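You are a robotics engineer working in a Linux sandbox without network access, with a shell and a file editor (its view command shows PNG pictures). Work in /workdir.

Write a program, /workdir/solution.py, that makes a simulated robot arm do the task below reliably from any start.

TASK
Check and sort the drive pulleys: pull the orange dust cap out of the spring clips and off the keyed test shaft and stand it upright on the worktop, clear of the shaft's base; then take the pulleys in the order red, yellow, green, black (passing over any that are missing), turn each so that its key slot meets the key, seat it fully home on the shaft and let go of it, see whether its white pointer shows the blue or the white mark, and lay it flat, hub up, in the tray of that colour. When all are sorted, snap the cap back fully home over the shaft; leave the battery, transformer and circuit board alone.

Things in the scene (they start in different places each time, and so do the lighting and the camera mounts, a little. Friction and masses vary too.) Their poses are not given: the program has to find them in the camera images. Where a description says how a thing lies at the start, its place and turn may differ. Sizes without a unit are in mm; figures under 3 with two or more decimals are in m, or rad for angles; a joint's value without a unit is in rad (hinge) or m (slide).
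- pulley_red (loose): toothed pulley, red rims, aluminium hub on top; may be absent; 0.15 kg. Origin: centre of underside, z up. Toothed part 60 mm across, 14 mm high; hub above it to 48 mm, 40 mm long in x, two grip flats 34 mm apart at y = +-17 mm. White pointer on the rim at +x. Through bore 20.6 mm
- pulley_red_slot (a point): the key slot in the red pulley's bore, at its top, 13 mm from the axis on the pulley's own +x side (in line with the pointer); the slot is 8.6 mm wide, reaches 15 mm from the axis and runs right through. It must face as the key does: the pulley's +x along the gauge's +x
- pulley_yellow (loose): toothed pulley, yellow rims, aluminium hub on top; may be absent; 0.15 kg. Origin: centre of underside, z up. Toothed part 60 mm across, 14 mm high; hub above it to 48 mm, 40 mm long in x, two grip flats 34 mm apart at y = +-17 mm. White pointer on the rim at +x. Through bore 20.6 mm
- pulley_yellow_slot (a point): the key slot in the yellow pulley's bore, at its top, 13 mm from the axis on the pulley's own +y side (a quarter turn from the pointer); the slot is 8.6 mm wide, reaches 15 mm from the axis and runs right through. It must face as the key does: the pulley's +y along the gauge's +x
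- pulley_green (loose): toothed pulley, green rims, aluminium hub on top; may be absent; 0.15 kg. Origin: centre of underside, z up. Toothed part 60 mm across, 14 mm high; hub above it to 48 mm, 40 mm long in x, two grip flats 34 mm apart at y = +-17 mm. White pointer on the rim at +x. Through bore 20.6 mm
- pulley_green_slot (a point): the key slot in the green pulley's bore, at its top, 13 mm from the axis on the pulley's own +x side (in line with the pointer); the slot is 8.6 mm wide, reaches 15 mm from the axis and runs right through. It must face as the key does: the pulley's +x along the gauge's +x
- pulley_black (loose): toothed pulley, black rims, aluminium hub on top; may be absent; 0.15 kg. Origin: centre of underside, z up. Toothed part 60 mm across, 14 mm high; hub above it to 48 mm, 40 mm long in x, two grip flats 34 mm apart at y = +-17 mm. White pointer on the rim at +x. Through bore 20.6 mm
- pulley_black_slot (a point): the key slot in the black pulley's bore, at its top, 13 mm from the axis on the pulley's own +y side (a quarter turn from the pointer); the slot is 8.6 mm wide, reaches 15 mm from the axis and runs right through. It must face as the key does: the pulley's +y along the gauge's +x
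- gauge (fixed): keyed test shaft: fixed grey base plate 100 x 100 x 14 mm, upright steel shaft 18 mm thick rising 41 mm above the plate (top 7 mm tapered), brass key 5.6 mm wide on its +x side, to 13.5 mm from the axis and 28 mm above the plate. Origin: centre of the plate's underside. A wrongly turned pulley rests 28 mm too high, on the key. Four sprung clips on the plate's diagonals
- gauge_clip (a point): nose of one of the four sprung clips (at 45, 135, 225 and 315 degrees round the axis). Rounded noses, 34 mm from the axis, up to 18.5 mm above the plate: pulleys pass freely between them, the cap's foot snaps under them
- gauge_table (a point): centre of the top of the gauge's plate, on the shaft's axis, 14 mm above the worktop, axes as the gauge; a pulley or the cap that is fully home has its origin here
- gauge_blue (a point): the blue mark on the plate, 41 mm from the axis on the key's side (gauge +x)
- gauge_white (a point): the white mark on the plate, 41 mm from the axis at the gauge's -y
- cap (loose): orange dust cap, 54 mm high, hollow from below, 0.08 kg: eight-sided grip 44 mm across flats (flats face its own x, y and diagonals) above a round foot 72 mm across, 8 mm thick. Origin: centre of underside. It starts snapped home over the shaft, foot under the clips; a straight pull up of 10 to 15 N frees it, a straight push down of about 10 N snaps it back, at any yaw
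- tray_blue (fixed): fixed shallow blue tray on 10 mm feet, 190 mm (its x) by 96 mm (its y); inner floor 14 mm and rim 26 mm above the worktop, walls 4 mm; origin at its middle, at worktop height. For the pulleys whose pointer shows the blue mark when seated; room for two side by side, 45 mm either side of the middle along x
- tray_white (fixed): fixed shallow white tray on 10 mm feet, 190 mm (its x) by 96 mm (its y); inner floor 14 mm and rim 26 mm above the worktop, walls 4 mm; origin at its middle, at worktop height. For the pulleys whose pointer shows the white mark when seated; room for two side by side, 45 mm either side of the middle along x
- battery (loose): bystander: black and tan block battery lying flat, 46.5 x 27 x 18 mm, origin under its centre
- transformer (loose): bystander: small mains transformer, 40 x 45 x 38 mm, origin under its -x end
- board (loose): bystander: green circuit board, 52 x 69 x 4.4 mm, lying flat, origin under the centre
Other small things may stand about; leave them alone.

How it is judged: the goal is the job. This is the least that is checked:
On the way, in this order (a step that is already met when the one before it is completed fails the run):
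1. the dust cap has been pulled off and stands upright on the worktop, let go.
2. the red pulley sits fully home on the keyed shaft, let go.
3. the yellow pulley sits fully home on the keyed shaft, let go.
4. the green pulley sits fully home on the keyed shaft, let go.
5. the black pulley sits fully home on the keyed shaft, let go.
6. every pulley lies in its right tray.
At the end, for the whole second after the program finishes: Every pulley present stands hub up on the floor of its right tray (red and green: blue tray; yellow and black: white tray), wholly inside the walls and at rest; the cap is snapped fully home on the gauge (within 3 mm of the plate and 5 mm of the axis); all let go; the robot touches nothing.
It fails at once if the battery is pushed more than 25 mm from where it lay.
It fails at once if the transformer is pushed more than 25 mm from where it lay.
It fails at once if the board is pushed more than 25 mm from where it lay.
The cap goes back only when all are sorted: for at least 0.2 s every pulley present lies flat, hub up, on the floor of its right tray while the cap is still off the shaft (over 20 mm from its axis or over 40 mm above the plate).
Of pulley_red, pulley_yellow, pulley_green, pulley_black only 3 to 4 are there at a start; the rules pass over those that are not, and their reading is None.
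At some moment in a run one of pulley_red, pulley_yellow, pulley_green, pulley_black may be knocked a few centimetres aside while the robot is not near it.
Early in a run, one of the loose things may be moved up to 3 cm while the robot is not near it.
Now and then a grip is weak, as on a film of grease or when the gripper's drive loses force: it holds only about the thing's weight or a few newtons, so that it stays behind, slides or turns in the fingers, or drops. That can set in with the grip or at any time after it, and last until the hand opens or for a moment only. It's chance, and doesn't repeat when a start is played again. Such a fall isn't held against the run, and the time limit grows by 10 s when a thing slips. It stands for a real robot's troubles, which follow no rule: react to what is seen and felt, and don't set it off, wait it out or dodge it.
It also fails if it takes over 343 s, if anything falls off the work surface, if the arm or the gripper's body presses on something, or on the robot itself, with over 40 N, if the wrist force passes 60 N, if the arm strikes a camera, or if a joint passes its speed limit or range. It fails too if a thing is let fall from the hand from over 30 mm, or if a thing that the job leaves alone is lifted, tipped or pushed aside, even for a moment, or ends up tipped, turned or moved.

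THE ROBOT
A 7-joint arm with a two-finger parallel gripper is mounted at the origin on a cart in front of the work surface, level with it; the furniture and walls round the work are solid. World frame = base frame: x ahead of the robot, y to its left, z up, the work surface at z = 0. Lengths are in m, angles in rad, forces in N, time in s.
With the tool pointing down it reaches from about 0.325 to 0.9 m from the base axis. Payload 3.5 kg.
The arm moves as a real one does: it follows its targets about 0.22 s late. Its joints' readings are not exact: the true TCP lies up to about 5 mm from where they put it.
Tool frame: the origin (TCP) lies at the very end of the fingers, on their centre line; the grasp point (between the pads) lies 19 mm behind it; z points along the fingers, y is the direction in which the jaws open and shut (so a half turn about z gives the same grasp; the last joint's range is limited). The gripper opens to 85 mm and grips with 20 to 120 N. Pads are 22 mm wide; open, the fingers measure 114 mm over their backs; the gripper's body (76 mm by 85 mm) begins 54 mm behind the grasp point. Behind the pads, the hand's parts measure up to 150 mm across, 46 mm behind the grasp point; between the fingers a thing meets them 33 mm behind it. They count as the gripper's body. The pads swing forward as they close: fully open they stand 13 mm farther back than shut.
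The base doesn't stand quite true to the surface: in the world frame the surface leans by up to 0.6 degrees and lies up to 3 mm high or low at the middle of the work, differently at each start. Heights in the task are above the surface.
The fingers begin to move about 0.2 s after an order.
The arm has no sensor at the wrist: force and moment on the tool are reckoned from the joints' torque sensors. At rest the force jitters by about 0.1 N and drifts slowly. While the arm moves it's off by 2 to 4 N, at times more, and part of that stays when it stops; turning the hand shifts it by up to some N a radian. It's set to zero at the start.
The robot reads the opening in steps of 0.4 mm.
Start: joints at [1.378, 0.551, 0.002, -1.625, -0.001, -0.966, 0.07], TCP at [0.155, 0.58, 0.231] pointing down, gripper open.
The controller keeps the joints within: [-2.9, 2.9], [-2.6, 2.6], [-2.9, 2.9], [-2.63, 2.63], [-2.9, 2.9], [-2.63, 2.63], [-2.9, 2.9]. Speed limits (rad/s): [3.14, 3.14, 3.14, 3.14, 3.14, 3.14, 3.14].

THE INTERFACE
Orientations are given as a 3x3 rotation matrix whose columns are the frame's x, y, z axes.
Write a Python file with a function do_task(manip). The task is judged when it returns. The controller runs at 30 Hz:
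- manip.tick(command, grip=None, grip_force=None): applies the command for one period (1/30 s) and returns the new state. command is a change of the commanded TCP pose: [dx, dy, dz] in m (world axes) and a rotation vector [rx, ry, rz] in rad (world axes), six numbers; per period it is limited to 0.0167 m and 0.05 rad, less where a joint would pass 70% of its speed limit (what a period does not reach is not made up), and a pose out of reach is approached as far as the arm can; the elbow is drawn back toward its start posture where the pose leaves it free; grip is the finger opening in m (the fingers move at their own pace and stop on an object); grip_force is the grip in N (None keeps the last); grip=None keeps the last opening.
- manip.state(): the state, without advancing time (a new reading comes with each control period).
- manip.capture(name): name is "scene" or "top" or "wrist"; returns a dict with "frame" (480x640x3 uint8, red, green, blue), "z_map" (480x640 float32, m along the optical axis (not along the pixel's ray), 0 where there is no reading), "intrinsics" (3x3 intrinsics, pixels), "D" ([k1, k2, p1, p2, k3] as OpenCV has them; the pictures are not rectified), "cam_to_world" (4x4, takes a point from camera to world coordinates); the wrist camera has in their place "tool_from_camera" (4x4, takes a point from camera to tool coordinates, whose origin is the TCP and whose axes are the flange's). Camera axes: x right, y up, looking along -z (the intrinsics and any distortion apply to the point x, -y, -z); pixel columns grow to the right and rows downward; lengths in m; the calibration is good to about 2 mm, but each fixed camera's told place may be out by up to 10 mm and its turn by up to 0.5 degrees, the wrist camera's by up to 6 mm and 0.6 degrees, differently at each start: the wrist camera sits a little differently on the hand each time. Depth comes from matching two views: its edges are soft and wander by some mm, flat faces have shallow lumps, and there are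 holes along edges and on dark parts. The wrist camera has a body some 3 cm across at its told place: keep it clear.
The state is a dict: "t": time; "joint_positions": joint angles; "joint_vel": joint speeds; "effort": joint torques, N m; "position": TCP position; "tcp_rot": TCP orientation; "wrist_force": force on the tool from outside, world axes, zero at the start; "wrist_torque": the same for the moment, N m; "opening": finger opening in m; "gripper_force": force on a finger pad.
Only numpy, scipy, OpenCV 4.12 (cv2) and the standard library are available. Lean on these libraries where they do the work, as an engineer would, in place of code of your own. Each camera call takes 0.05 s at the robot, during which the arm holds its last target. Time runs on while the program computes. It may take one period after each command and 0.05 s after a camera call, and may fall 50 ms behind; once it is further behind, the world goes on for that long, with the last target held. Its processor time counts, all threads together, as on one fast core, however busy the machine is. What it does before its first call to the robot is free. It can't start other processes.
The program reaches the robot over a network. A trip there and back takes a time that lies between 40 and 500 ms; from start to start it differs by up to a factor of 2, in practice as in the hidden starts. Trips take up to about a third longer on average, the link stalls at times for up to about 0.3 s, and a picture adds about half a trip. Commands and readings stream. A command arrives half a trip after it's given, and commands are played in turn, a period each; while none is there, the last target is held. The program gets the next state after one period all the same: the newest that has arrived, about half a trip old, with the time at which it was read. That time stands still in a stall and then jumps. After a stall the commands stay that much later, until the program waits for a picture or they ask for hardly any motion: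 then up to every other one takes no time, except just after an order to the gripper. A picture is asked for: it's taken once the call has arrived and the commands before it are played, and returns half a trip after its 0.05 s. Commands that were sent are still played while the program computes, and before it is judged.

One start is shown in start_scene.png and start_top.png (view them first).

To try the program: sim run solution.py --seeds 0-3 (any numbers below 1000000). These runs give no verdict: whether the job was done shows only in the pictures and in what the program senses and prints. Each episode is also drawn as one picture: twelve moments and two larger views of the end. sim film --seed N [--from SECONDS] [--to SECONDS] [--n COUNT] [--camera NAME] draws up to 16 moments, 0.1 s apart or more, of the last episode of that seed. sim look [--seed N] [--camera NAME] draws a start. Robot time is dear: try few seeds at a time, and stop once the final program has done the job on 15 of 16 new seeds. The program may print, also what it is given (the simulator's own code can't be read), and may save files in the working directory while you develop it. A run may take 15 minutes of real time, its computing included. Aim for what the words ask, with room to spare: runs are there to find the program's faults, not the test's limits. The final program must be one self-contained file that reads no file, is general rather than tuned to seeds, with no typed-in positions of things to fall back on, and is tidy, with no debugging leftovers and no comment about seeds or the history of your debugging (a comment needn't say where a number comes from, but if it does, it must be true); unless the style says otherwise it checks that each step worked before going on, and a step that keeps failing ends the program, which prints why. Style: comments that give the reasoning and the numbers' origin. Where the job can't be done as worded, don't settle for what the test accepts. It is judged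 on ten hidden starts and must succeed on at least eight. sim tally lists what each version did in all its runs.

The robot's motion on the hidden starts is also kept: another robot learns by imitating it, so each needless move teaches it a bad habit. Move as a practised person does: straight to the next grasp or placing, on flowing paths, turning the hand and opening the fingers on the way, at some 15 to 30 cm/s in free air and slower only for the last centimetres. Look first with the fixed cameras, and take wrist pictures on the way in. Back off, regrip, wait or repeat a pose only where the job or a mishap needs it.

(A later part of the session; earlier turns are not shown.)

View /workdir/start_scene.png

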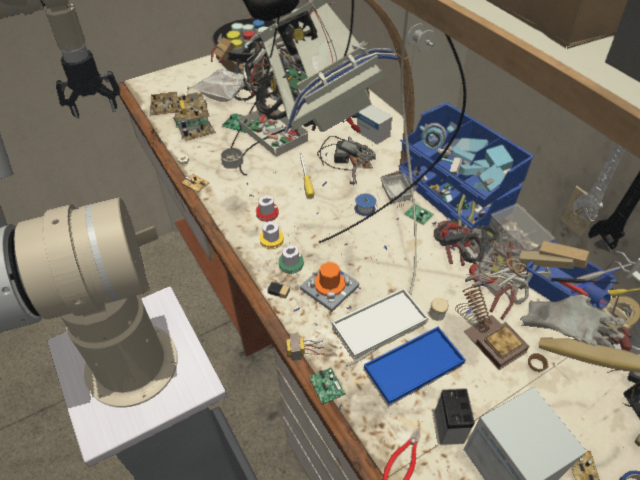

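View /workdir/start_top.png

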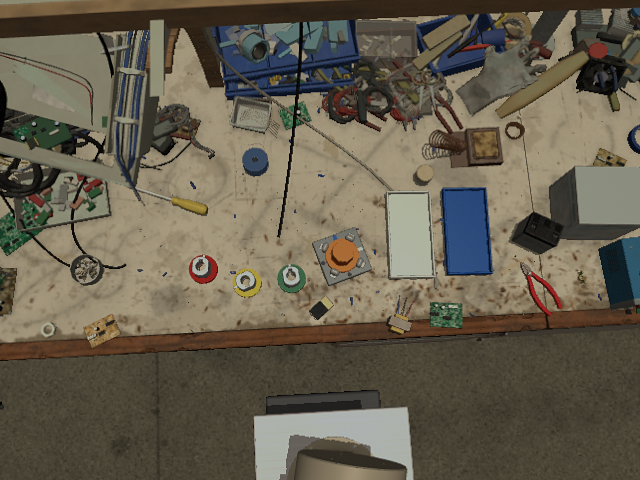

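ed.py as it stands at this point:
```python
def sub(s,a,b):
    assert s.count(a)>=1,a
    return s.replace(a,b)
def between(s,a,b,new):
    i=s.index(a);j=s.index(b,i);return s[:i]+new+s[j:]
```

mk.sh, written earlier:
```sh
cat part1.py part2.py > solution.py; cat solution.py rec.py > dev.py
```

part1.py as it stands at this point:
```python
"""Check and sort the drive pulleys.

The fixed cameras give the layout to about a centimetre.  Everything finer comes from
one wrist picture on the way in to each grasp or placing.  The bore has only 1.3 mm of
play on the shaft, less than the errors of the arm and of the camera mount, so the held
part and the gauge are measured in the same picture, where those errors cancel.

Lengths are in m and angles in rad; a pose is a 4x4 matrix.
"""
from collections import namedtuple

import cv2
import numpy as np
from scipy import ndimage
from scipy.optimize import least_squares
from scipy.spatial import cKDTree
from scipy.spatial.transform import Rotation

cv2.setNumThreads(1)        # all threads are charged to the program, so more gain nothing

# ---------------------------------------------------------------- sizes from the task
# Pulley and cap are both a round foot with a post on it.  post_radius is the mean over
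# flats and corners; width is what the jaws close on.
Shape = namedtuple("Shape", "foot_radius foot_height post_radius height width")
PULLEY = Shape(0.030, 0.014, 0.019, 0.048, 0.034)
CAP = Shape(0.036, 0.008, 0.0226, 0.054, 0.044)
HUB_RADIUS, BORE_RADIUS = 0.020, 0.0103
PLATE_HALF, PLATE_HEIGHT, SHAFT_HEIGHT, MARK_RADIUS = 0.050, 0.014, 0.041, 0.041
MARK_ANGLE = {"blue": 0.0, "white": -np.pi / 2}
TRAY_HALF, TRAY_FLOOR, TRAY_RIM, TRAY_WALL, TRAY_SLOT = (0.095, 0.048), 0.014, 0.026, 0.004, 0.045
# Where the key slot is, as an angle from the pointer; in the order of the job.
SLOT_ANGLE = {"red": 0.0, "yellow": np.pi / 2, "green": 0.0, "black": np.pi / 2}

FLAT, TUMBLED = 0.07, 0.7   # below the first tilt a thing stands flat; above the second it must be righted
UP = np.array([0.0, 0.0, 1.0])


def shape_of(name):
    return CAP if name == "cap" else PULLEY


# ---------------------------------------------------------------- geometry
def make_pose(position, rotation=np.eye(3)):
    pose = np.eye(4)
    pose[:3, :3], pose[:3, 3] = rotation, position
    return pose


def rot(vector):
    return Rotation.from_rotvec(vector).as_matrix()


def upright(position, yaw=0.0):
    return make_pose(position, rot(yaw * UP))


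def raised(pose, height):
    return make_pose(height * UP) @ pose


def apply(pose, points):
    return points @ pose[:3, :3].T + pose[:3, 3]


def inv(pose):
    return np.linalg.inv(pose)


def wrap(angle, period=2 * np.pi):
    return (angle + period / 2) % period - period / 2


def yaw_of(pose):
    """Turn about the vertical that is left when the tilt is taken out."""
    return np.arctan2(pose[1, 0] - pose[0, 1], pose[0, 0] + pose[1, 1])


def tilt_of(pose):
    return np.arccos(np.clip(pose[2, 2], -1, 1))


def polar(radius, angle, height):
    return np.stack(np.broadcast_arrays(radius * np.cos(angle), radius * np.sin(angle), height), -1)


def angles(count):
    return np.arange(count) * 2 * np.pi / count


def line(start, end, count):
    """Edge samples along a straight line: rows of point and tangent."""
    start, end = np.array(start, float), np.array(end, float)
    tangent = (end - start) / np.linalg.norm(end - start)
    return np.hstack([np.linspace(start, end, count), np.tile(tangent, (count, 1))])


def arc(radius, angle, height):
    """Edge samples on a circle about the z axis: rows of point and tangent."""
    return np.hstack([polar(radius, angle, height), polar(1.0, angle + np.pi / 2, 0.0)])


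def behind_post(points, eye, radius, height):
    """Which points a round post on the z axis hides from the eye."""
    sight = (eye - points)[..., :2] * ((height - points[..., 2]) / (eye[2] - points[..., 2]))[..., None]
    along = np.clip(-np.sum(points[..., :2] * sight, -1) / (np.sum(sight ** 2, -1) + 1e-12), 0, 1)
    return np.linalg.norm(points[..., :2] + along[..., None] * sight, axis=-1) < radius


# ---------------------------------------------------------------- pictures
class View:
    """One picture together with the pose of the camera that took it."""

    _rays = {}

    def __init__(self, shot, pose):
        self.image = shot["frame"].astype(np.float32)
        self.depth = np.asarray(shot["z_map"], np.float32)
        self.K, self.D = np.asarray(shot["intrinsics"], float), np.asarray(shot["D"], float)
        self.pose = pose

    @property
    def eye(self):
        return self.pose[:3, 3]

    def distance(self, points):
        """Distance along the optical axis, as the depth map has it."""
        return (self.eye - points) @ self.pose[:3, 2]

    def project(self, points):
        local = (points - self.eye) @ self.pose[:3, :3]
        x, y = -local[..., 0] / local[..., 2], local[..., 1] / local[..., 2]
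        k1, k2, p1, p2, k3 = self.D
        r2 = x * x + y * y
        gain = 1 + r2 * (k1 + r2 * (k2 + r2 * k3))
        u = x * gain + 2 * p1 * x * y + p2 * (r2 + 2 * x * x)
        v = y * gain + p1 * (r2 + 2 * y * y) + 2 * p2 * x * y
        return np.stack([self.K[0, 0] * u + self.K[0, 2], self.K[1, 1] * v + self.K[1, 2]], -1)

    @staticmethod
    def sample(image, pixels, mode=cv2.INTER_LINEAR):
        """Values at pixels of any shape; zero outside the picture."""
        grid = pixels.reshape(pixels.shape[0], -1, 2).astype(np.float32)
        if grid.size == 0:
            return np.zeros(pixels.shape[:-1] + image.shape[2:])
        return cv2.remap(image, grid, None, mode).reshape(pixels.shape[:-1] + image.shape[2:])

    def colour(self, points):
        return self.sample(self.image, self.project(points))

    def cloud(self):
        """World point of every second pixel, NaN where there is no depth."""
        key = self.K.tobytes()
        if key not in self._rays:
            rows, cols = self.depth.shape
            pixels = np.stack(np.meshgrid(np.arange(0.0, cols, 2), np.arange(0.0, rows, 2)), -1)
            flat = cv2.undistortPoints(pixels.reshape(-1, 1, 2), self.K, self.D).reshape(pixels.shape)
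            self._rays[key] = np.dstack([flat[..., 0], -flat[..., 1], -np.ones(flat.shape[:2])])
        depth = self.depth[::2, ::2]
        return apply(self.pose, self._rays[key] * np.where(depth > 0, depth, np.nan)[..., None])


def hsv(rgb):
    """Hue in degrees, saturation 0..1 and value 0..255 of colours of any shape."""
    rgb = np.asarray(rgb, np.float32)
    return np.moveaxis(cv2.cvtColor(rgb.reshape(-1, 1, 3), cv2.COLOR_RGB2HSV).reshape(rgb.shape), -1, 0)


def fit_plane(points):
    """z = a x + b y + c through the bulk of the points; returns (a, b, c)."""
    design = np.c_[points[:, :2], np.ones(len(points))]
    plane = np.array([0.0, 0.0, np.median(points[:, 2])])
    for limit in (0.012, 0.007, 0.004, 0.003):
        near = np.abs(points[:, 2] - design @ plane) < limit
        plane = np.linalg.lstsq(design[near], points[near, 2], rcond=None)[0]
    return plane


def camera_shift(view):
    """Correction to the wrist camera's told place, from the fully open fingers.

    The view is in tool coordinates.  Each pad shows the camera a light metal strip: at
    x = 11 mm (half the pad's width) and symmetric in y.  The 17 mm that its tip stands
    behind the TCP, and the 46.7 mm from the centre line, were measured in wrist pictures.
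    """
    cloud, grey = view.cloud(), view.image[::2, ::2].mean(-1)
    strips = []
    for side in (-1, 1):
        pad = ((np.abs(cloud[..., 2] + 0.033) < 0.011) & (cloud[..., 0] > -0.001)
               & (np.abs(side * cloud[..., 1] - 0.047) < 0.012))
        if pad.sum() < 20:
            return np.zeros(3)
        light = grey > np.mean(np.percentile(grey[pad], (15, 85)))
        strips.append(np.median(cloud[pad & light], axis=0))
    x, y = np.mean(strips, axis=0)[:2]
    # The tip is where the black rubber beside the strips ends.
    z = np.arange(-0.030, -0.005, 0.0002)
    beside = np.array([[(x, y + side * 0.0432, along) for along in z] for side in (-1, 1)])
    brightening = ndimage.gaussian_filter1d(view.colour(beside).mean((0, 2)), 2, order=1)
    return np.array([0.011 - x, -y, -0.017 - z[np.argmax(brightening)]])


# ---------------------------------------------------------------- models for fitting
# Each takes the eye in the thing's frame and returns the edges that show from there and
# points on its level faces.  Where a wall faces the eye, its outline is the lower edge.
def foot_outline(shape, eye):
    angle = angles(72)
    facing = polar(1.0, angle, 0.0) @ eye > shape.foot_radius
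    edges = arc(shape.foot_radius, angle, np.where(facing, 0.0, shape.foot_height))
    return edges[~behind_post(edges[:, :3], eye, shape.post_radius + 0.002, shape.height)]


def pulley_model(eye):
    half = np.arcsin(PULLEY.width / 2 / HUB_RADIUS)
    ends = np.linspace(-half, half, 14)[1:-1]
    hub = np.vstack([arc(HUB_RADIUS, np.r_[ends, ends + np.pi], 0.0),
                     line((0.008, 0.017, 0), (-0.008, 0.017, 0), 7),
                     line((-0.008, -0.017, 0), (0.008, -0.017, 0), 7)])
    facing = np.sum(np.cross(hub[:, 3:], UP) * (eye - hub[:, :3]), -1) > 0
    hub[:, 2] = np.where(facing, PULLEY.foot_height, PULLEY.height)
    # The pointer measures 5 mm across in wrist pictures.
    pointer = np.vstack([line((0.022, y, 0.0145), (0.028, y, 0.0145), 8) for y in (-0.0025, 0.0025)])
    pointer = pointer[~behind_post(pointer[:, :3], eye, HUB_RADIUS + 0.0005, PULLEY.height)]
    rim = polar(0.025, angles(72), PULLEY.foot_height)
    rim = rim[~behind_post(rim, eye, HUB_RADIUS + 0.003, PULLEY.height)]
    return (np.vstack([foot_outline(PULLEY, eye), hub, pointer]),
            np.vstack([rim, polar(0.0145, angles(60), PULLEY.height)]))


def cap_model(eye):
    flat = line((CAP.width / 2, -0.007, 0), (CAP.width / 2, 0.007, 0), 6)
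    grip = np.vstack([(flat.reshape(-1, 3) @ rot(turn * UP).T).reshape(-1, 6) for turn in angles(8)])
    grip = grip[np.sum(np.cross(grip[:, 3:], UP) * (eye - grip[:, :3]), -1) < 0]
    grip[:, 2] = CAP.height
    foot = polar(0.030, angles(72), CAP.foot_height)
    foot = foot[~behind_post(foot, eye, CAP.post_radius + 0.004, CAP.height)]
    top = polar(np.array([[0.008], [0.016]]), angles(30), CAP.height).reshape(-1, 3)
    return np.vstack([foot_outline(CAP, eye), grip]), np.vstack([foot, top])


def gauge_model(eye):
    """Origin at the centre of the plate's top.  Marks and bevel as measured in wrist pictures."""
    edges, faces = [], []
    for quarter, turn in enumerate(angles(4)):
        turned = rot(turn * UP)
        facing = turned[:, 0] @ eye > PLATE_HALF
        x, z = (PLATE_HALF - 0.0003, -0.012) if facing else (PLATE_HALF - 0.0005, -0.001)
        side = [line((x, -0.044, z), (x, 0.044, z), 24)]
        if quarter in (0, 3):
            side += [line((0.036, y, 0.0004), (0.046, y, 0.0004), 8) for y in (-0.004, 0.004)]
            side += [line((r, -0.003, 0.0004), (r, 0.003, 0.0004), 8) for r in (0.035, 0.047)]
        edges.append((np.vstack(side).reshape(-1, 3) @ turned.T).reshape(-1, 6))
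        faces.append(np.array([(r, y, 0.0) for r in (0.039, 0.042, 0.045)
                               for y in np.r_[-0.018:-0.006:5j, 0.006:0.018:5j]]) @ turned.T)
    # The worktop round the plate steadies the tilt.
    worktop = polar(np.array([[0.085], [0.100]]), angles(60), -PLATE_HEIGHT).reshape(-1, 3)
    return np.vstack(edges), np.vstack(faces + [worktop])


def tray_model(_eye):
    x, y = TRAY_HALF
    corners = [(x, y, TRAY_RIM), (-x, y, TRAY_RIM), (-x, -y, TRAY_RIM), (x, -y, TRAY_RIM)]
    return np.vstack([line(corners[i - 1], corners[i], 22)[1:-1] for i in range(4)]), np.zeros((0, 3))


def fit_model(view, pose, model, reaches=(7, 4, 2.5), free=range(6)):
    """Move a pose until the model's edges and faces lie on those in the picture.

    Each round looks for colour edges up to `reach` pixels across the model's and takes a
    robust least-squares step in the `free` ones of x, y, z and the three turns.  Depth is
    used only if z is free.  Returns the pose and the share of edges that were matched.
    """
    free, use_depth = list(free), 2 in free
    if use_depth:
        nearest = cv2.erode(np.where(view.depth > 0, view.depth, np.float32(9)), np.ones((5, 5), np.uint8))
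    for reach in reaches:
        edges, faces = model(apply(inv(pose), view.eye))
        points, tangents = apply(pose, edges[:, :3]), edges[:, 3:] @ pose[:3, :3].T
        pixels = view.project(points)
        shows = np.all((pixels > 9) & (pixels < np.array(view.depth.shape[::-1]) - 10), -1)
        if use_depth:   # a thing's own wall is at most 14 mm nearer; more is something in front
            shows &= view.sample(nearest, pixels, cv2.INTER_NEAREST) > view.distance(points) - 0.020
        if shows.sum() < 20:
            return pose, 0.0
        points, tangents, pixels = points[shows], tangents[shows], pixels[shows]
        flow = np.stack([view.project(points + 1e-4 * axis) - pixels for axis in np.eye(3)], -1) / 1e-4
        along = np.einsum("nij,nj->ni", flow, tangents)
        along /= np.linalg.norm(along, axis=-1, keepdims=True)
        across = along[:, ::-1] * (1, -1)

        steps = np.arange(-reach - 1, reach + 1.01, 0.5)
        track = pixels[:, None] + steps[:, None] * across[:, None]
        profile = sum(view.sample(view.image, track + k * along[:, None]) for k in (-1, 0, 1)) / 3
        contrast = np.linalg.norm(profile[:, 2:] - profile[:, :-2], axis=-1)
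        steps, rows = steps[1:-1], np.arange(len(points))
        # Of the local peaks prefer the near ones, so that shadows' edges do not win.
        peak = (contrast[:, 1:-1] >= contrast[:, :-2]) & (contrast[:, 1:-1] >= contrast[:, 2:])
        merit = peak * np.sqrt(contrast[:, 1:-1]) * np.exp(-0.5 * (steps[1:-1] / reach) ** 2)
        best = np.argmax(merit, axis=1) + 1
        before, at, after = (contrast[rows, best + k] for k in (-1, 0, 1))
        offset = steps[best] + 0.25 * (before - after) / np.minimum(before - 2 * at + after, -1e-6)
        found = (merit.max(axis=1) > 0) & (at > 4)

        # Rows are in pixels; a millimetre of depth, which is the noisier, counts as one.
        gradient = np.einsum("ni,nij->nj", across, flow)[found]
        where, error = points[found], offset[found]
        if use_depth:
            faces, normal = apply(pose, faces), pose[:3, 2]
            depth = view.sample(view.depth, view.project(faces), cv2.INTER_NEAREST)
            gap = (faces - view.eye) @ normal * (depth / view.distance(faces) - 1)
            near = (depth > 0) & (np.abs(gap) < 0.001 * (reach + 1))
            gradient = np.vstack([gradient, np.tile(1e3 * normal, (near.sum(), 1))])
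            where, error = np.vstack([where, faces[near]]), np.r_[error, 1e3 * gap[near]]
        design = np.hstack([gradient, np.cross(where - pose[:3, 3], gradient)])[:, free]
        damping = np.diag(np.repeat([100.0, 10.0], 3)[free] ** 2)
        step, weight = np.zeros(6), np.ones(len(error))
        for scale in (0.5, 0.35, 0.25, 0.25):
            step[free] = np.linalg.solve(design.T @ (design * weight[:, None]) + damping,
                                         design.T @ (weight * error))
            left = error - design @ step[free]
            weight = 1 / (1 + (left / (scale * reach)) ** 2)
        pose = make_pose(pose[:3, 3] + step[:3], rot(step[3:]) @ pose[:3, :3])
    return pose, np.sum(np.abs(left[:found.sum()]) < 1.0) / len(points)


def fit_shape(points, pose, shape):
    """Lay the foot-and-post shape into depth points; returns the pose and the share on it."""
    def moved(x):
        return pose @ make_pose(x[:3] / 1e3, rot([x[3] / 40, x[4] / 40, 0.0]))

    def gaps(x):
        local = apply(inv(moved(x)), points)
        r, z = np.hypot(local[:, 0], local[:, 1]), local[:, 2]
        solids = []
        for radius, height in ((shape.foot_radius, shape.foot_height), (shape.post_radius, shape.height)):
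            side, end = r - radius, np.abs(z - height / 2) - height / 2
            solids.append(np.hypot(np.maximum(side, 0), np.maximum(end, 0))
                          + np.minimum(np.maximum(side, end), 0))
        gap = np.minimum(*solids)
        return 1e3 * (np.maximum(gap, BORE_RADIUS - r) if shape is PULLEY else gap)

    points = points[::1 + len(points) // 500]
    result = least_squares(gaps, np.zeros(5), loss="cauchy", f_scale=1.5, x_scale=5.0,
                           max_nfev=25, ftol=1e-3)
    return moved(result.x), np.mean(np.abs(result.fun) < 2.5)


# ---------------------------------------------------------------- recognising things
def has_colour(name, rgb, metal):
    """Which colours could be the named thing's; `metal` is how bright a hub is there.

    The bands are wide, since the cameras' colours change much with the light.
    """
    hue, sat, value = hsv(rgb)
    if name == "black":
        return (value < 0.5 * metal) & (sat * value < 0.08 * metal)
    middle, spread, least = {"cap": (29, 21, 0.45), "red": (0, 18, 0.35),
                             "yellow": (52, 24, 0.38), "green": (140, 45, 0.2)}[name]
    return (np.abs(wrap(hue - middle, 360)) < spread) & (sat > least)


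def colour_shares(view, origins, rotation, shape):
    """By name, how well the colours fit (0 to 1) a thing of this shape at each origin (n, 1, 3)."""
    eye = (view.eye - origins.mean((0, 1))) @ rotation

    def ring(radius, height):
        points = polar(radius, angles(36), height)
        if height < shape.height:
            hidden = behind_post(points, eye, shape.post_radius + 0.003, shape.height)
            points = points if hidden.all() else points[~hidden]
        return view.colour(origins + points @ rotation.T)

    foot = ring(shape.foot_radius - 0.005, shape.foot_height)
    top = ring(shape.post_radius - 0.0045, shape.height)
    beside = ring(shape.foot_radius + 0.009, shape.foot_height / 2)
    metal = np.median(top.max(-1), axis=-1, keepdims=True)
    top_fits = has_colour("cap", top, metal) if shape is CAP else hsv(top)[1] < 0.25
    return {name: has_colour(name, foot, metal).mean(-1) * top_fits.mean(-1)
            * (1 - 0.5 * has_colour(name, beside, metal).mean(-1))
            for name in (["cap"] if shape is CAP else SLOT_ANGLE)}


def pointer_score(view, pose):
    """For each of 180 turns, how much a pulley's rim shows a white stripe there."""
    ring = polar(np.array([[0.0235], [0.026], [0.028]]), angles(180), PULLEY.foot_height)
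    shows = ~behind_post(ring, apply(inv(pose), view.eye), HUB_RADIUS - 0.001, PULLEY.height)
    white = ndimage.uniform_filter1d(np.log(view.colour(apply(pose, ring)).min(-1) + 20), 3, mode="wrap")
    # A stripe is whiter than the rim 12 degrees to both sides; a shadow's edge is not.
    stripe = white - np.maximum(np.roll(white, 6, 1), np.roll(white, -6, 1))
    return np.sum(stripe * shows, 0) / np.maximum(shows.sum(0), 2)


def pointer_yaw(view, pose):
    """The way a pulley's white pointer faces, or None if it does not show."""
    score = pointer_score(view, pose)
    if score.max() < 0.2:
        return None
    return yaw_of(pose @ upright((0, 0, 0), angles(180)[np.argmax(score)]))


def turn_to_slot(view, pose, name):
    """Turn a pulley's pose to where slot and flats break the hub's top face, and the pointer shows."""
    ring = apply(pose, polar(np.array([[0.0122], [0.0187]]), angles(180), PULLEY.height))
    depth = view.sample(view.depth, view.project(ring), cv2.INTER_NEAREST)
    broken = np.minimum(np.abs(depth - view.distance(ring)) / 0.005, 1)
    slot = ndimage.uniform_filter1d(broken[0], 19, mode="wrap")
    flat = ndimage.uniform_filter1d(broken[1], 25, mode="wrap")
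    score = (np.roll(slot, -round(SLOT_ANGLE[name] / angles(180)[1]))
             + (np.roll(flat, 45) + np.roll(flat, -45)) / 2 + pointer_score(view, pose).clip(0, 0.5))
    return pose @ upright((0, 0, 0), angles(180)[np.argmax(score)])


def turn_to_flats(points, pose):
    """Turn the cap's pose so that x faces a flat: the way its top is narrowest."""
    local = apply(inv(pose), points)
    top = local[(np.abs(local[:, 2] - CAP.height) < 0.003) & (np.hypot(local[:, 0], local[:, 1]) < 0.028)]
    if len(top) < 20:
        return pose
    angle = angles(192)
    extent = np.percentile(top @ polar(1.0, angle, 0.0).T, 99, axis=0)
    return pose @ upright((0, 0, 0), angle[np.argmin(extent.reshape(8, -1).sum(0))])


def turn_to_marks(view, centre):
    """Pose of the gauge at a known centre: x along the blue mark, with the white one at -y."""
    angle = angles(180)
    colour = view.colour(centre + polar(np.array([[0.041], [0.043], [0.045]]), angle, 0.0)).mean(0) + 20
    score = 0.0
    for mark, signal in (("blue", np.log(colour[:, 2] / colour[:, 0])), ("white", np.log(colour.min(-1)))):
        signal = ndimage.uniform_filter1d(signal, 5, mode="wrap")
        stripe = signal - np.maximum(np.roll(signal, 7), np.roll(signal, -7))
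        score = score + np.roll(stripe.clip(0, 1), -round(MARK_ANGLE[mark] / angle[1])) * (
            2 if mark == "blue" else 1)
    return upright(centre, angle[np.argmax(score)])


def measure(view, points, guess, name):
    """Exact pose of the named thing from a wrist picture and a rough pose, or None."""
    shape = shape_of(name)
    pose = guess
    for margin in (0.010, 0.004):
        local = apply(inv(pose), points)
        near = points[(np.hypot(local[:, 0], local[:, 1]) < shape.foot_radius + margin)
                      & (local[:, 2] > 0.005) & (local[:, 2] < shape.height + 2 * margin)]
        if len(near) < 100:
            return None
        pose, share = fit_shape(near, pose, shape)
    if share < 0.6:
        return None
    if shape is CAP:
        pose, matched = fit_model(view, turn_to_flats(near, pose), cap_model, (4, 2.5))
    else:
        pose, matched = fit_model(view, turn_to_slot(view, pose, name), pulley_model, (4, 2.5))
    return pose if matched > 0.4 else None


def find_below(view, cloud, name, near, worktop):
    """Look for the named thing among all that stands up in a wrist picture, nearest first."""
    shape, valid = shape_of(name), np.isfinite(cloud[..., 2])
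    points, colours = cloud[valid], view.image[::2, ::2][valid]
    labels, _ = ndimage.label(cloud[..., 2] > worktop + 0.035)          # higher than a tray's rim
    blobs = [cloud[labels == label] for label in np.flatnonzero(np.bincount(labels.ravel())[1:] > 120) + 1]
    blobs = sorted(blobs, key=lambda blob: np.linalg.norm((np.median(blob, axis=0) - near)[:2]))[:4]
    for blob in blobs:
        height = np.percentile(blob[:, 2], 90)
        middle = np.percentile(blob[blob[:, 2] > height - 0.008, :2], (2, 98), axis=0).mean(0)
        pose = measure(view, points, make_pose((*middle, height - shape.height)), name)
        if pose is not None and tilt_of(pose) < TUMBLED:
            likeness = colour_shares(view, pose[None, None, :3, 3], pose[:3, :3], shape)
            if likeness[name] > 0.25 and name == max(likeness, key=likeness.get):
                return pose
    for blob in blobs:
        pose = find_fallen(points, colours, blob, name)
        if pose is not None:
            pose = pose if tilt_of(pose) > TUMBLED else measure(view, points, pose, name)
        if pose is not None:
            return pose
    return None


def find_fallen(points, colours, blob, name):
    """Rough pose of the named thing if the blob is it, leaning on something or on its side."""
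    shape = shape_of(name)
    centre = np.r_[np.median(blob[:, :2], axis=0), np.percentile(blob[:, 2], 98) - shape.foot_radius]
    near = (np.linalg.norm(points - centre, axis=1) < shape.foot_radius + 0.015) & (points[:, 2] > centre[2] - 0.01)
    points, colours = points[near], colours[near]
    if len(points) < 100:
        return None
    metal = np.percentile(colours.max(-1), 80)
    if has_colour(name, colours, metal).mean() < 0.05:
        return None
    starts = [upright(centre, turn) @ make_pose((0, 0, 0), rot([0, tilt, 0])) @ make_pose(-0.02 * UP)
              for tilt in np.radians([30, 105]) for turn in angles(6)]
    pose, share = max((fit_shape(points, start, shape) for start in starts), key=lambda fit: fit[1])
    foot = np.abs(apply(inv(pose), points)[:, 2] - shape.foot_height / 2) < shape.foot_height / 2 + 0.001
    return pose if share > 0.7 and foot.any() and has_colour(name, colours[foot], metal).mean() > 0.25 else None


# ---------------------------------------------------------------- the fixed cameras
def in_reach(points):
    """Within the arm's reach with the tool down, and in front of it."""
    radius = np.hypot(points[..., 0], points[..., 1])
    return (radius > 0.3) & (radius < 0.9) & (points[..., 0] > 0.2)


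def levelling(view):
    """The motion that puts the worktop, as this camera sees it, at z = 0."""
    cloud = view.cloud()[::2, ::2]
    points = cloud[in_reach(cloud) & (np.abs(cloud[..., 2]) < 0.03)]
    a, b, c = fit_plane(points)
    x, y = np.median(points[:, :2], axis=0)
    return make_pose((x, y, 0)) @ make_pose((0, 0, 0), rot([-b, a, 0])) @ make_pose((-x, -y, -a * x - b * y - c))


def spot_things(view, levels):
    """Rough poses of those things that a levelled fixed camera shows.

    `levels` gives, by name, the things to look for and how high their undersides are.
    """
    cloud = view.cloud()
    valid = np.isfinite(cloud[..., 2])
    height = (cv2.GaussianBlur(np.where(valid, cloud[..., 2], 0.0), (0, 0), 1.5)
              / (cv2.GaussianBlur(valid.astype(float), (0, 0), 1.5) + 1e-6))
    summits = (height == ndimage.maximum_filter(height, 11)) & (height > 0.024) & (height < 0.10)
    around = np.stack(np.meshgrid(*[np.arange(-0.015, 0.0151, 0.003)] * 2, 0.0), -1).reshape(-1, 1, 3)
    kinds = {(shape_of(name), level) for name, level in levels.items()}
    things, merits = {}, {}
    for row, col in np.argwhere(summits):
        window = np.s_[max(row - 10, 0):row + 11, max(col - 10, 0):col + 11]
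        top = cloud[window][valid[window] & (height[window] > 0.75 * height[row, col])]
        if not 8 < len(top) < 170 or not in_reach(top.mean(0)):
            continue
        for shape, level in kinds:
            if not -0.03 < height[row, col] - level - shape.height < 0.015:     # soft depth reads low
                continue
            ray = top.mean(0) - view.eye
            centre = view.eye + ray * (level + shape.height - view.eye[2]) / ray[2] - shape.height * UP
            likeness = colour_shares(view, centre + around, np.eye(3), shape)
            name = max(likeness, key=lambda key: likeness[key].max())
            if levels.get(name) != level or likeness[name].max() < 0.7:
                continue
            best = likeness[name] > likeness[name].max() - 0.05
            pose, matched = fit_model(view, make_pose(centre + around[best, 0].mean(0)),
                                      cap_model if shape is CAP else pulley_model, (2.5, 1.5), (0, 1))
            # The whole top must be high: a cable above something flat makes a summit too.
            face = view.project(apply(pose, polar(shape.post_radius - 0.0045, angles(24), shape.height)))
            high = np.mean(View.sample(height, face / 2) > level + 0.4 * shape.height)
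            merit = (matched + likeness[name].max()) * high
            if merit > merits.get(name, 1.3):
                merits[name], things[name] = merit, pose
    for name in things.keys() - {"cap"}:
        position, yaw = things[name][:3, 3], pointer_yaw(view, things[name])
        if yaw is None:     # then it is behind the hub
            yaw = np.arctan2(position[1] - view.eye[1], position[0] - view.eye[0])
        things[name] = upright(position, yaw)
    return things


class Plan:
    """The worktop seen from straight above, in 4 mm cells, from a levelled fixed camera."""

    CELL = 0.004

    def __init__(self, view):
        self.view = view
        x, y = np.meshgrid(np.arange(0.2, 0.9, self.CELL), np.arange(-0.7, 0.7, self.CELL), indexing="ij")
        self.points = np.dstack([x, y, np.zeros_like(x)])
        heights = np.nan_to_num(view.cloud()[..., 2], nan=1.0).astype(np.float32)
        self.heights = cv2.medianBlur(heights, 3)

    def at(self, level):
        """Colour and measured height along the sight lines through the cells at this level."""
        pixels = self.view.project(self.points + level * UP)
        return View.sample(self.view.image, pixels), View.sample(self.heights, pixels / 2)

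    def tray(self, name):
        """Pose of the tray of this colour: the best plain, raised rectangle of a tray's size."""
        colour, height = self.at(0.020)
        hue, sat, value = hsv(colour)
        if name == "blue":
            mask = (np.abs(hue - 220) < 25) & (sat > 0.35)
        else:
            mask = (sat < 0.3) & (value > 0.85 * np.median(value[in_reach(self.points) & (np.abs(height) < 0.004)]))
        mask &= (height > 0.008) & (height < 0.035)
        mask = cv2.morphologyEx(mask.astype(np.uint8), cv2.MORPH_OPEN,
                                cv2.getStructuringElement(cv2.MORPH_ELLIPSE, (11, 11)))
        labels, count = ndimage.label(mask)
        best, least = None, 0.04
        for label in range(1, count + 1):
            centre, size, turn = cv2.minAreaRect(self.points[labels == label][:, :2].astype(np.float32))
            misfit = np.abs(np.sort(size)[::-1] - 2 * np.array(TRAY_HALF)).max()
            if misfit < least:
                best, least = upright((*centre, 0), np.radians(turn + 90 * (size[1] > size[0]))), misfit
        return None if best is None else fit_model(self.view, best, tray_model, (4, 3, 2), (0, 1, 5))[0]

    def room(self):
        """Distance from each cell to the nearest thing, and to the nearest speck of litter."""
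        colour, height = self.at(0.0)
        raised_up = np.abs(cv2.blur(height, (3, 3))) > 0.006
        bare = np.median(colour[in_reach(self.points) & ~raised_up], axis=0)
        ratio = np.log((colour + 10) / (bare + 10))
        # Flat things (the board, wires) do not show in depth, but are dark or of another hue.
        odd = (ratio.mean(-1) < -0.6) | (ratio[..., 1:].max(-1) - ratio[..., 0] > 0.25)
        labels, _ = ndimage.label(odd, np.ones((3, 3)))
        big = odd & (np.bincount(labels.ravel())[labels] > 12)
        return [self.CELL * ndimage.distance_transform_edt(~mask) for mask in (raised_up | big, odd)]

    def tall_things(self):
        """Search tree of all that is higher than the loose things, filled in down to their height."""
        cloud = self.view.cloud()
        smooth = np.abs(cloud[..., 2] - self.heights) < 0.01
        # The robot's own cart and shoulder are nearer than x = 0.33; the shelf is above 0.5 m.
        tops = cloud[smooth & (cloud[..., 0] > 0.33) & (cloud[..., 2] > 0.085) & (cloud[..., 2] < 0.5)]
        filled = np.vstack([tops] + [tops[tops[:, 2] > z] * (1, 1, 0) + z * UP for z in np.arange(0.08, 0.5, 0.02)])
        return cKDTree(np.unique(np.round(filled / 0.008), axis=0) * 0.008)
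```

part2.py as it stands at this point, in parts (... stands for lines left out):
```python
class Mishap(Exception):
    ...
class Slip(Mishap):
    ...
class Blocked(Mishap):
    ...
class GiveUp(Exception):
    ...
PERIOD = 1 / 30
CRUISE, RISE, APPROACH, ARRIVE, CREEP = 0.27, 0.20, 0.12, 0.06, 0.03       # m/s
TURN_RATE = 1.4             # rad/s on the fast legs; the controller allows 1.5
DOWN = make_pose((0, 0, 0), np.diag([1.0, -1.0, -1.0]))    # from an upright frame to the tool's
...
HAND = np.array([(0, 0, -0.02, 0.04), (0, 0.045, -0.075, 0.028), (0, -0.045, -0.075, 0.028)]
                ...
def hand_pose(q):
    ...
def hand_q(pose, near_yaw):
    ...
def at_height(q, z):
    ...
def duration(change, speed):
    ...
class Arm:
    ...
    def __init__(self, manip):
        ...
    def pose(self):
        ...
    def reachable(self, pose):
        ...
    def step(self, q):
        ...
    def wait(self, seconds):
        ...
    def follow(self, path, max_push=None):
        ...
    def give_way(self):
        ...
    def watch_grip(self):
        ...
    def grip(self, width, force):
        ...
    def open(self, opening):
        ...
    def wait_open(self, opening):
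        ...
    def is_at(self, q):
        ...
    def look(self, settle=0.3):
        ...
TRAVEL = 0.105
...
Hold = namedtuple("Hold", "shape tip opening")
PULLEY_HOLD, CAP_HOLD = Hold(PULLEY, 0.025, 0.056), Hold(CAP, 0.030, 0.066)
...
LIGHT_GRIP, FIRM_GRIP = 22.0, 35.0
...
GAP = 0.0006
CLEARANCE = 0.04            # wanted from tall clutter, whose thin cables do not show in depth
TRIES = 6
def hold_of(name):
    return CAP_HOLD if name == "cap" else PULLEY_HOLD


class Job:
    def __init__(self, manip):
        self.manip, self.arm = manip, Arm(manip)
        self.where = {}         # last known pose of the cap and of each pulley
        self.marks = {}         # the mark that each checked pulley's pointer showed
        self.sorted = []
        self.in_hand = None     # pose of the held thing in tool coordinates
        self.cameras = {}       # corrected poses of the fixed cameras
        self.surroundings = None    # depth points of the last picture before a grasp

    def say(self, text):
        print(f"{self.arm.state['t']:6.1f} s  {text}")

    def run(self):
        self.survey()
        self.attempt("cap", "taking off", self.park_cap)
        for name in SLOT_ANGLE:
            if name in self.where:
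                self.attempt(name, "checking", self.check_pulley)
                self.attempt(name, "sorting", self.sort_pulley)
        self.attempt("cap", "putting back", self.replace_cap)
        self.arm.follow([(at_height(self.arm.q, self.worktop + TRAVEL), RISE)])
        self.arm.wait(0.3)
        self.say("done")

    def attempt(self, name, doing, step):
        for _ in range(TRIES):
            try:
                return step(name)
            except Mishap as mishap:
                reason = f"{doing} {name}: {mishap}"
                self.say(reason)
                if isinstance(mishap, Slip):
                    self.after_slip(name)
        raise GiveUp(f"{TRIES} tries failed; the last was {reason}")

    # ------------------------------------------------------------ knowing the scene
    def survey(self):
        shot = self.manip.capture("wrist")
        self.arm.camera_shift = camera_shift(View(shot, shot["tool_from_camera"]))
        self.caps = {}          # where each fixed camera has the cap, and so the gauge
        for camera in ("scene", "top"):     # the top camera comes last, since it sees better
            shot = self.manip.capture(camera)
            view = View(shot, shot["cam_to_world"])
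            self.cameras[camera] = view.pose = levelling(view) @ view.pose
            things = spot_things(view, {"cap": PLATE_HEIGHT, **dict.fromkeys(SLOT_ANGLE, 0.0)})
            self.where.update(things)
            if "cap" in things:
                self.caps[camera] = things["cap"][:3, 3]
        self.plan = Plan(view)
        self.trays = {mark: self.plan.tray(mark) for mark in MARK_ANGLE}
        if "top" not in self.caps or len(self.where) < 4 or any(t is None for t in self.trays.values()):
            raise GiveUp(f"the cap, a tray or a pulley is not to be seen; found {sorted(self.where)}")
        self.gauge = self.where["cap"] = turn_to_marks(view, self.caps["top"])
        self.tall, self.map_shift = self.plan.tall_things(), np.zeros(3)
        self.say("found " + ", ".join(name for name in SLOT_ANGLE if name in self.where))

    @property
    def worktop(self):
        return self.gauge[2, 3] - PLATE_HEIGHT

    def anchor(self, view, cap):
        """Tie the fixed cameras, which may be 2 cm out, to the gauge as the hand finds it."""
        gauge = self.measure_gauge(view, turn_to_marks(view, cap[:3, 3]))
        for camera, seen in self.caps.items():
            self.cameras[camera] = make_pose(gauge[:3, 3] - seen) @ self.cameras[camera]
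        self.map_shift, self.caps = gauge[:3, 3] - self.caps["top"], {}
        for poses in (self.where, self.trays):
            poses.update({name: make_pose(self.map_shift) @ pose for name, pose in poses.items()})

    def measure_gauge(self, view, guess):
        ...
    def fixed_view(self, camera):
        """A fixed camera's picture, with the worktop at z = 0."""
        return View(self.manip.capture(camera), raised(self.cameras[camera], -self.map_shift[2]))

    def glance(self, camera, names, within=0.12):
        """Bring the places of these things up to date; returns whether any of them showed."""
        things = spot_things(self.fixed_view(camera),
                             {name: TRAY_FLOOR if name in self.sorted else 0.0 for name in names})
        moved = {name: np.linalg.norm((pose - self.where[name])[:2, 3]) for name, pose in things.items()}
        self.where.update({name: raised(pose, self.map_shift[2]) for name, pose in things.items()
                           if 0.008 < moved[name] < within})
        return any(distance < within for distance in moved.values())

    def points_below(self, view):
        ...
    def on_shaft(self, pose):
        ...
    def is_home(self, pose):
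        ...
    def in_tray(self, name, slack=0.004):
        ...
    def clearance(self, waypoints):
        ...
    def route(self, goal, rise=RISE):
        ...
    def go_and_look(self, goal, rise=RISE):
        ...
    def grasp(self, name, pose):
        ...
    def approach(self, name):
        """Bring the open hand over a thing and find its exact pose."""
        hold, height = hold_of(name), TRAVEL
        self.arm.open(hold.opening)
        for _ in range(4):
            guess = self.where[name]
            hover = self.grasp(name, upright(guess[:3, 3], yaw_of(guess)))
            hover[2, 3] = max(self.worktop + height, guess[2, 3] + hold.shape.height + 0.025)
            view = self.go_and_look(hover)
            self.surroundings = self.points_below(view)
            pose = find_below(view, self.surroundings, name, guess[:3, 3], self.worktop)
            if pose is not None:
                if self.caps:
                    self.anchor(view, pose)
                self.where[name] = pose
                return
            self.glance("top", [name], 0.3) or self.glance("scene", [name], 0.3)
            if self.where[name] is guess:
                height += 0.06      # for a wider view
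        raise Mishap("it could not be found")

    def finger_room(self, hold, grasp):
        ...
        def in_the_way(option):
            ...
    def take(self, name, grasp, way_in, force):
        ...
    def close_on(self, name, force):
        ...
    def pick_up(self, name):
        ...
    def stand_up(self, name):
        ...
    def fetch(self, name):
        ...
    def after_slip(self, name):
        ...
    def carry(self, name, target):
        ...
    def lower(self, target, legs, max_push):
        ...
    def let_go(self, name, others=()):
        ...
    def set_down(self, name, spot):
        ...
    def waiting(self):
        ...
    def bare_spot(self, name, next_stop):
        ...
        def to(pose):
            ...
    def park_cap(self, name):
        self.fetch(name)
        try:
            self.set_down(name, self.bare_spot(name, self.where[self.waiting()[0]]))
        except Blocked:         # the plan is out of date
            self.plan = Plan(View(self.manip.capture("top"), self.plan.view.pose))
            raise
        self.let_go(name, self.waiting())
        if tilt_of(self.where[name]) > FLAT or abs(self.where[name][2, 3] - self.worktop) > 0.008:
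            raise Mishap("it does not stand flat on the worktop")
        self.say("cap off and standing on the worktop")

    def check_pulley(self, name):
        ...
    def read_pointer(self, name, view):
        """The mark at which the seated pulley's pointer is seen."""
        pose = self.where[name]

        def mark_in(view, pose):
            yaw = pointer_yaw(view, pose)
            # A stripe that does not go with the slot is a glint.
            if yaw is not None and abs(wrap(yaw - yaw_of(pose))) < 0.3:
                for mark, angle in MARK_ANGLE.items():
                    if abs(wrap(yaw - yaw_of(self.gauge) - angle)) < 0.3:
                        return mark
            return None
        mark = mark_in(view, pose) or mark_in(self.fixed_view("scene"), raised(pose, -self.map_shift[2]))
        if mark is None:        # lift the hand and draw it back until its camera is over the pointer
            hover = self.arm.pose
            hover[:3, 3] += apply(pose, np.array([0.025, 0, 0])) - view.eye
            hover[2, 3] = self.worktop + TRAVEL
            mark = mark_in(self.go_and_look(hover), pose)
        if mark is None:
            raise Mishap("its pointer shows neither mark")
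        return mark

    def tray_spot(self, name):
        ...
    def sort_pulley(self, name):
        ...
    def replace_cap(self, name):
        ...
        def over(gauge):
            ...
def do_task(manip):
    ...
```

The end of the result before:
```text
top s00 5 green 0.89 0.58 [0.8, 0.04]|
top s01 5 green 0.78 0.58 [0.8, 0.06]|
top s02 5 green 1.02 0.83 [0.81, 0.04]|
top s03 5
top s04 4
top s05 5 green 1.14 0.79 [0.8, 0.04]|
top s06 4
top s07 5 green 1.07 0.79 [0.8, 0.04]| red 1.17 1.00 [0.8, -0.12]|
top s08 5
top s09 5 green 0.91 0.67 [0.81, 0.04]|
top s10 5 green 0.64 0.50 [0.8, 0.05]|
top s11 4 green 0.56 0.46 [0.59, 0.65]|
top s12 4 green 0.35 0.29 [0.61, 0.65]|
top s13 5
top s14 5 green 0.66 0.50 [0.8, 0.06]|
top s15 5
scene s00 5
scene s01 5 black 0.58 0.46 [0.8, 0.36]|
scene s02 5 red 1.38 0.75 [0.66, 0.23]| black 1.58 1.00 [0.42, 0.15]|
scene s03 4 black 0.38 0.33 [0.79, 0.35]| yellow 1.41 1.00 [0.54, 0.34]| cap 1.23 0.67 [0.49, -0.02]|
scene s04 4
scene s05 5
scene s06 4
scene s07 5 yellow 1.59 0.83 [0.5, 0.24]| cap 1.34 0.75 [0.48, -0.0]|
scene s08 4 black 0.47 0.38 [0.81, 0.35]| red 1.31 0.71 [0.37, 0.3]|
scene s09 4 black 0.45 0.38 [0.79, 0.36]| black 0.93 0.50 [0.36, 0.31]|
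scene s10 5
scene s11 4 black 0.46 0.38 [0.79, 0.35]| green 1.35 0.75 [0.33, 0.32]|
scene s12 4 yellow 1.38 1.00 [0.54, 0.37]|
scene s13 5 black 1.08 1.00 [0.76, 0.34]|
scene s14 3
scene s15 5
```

```bash
cd /workdir; python3 - <<'E'
from ed import *
s=open('part1.py').read()
s=sub(s,"merits.get(name, 1.3)","merits.get(name, 1.38)")
open('part1.py','w').write(s)
s=open('part2.py').read()
s=between(s,"    def survey(self)","    @property\n    def worktop",'''    def survey(self):
        shot = self.manip.capture("wrist")
        self.arm.camera_shift = camera_shift(View(shot, shot["tool_from_camera"]))
        views, found = {}, {}
        for camera in ("top", "scene"):
            shot = self.manip.capture(camera)
            view = views[camera] = View(shot, shot["cam_to_world"])
            self.cameras[camera] = view.pose = levelling(view) @ view.pose
            found[camera] = spot_things(view, {"cap": PLATE_HEIGHT, **dict.fromkeys(SLOT_ANGLE, 0.0)})
        # The top camera sees better; the other is tied to it and only fills its gaps.
        apart = [(found["top"][name] - pose)[:3, 3] for name, pose in found["scene"].items() if name in found["top"]]
        tie = make_pose(np.median(apart, axis=0) if apart else np.zeros(3))
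        self.cameras["scene"] = tie @ self.cameras["scene"]
        self.where = {**{name: tie @ pose for name, pose in found["scene"].items()}, **found["top"]}
        self.plan = Plan(views["top"])
        self.trays = {mark: self.plan.tray(mark) for mark in MARK_ANGLE}
        if "cap" not in self.where or len(self.where) < 4 or any(t is None for t in self.trays.values()):
            raise GiveUp(f"the cap, a tray or a pulley is not to be seen; found {sorted(self.where)}")
        self.gauge = self.where["cap"] = turn_to_marks(views["top"], self.where["cap"][:3, 3])
        self.tall = self.plan.tall_things()
        self.say("found " + ", ".join(self.waiting()))

''')
s=between(s,"        gauge = self.measure_gauge(view, turn_to_marks(view, cap","        for poses in",'''        rough = self.gauge
        self.map_shift = (self.measure_gauge(view, turn_to_marks(view, cap[:3, 3])) - rough)[:3, 3]
        self.anchored = True
''')
s=sub(s,'''        """A fixed camera's picture, with the worktop at z = 0."""
        return View(self.manip.capture(camera), raised(self.cameras[camera], -self.map_shift[2]))''','''        """A fixed camera's picture, in the frame of the plan."""
        return View(self.manip.capture(camera), self.cameras[camera])''')
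s=sub(s,'''        moved = {name: np.linalg.norm((pose - self.where[name])[:2, 3]) for name, pose in things.items()}
        self.where.update({name: raised(pose, self.map_shift[2]) for name, pose in things.items()
                           if 0.008 < moved[name] < within})
''','''        things = {name: make_pose(self.map_shift) @ pose for name, pose in things.items()}
        moved = {name: np.linalg.norm((pose - self.where[name])[:2, 3]) for name, pose in things.items()}
        self.where.update({name: pose for name, pose in things.items() if 0.008 < moved[name] < within})
''')
s=sub(s,"                if self.caps:\n","                if not self.anchored:\n")
s=sub(s,'''        mark = mark_in(view, pose) or mark_in(self.fixed_view("scene"), raised(pose, -self.map_shift[2]))
''','''        mark = mark_in(view, pose)
        if mark is None:
            scene = self.fixed_view("scene")
            rough = upright(pose[:3, 3] - self.map_shift, yaw_of(pose))
            mark = mark_in(scene, fit_model(scene, rough, pulley_model, (2.5, 1.5), (0, 1))[0])
''')
s=sub(s,'Plan(View(self.manip.capture("top"), self.plan.view.pose))','Plan(self.fixed_view("top"))')
s=between(s,"        self.where = {}  ","    def say(",'''        # Set by the survey.  The plan's frame has the worktop at z = 0, as the top camera sees it.
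        self.cameras = {}           # poses of the fixed cameras in the plan's frame
        self.plan = self.tall = self.trays = self.gauge = None
        self.map_shift, self.anchored = np.zeros(3), False      # from the plan's frame to the arm's
        self.where = {}             # last known pose of the cap and of each pulley
        self.marks = {}             # the mark that each checked pulley's pointer showed
        self.sorted = []
        self.in_hand = None         # pose of the held thing in tool coordinates
        self.surroundings = None    # depth points of the last picture before a grasp

''')
open('part2.py','w').write(s)
E
sh mk.sh; cat dev.py - > lay.py <<'E'
def lay(j,name,az,tilt=72):
    j.fetch(name);sh=shape_of(name);spot=j.bare_spot(name,j.where[name]);t=np.radians(tilt)
    # hand must lean about its jaw axis
    y=yaw_of(inv(j.arm.pose@DOWN)@j.arm.pose@j.in_hand)
    tg=upright(spot+(sh.foot_radius*np.sin(t)+.003)*UP,az)@make_pose((0,0,0),rot([0,-t,0]))@upright((0,0,0),y)
    p=j.route(raised(tg,.06)@inv(j.in_hand));j.arm.follow(p);e=hand_q(tg@inv(j.in_hand),p[-1][0][3])
    j.arm.follow([(at_height(e,e[2]+.01),.1),(e,.02)],10.);j.arm.open(.085);j.arm.wait(1.)
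    j.arm.follow([(hand_q(raised(j.arm.pose@make_pose(-.05*UP),.0),j.arm.q[3]),.1),(at_height(hand_q(j.arm.pose@make_pose(-.05*UP),j.arm.q[3]),.14),.1)])
    j.where[name]=upright(spot+[.02,.02,0],0.);j.say('LAID '+name)
_cp=Job.check_pulley;done=set()
def cp(s,name):
    if name not in done:
        done.add(name)
        if name=='red': lay(s,name,1.7)
        if name=='green': lay(s,name,2.6)
        if name=='black': lay(s,name,-1.2)
    return _cp(s,name)
Job.check_pulley=cp
E
cat dev.py - > drop.py <<'E'
_step=Arm.step;used=set()
def step(s,q):
    j=CTX['job']
    if s.held_width and j.anchored:
        n=len(j.marks);p=q[:3];g=j.gauge[:3,3];key=None
        def near(t): return np.linalg.norm((p-t)[:2])
        if n==0 and s.held_width<.04 and near(g)<.045: key='a'
        if n==2 and len(j.sorted)==1 and abs(apply(inv(j.trays['white']),p)[1])<.045: key='b'
        if n==3 and len(j.sorted)==2 and near(g)>.03: key='c'
        if n==3 and len(j.sorted)==3 and s.held_width<.04 and near(g)<.003 and p[2]-g[2]<.068: key='d'
        if len(j.sorted)==4 and near(g)<.06: key='e'
        if key and key not in used: used.add(key);s.order={'grip':s.held_width+.002};CTX['re']=[6,s.held_width-.001];j.say('DROP '+key)
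    if CTX.get('re'):
        CTX['re'][0]-=1
        if CTX['re'][0]==0: s.order={'grip':CTX['re'][1]};CTX['re']=None
    _step(s,q)
Arm.step=step
_wg=Arm.watch_grip
def wg(s):
    if s.held_width and s.state['gripper_force']<.3 : s.held_width=1.
    _wg(s)
Arm.watch_grip=wg
E
(sim run lay.py --seeds 8 > j.txt 2>&1 &) ; sim run drop.py --seeds 7; sleep 100; cat j.txt
```

```text
seed 7: stopped at 55.80 s: the arm or the gripper's body pressed on something with over 40 N (arm upper2 on cap_c3) (55.8 s, 1.49 s of it while the program computed)
  peaks (forces smoothed over 0.04 s; joint_speed as a share of its limit): {'wrist_N': 9.15, 'joint_speed': 0.71}
  printed:
       0.0 s  found red, yellow, green, black
      11.1 s  cap off and standing on the worktop
      16.2 s  DROP a
      16.8 s  checking red: it slipped out of the fingers
      29.2 s  checking red: the fingers hold with 0 N at 32 mm
      39.1 s  checking red: the fingers hold with 1 N at 32 mm
      50.7 s  checking red: it lay on its side and had to be stood up
seed 7 drawn, picture: /workdir/pics/film_26_7.png
1 run
seed 8: stopped at 20.12 s: the arm or the gripper's body pressed on something with over 40 N (gripper body on cord_black_drop_c0) (20.12 s, 0.18 s of it while the program computed)
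  peaks (forces smoothed over 0.04 s; joint_speed as a share of its limit): {'wrist_N': 39.3, 'joint_speed': 0.32}
  printed:
       0.0 s  found red, yellow, green, black
      10.8 s  cap off and standing on the worktop
seed 8 drawn, picture: /workdir/pics/film_27_8.png
1 run
```

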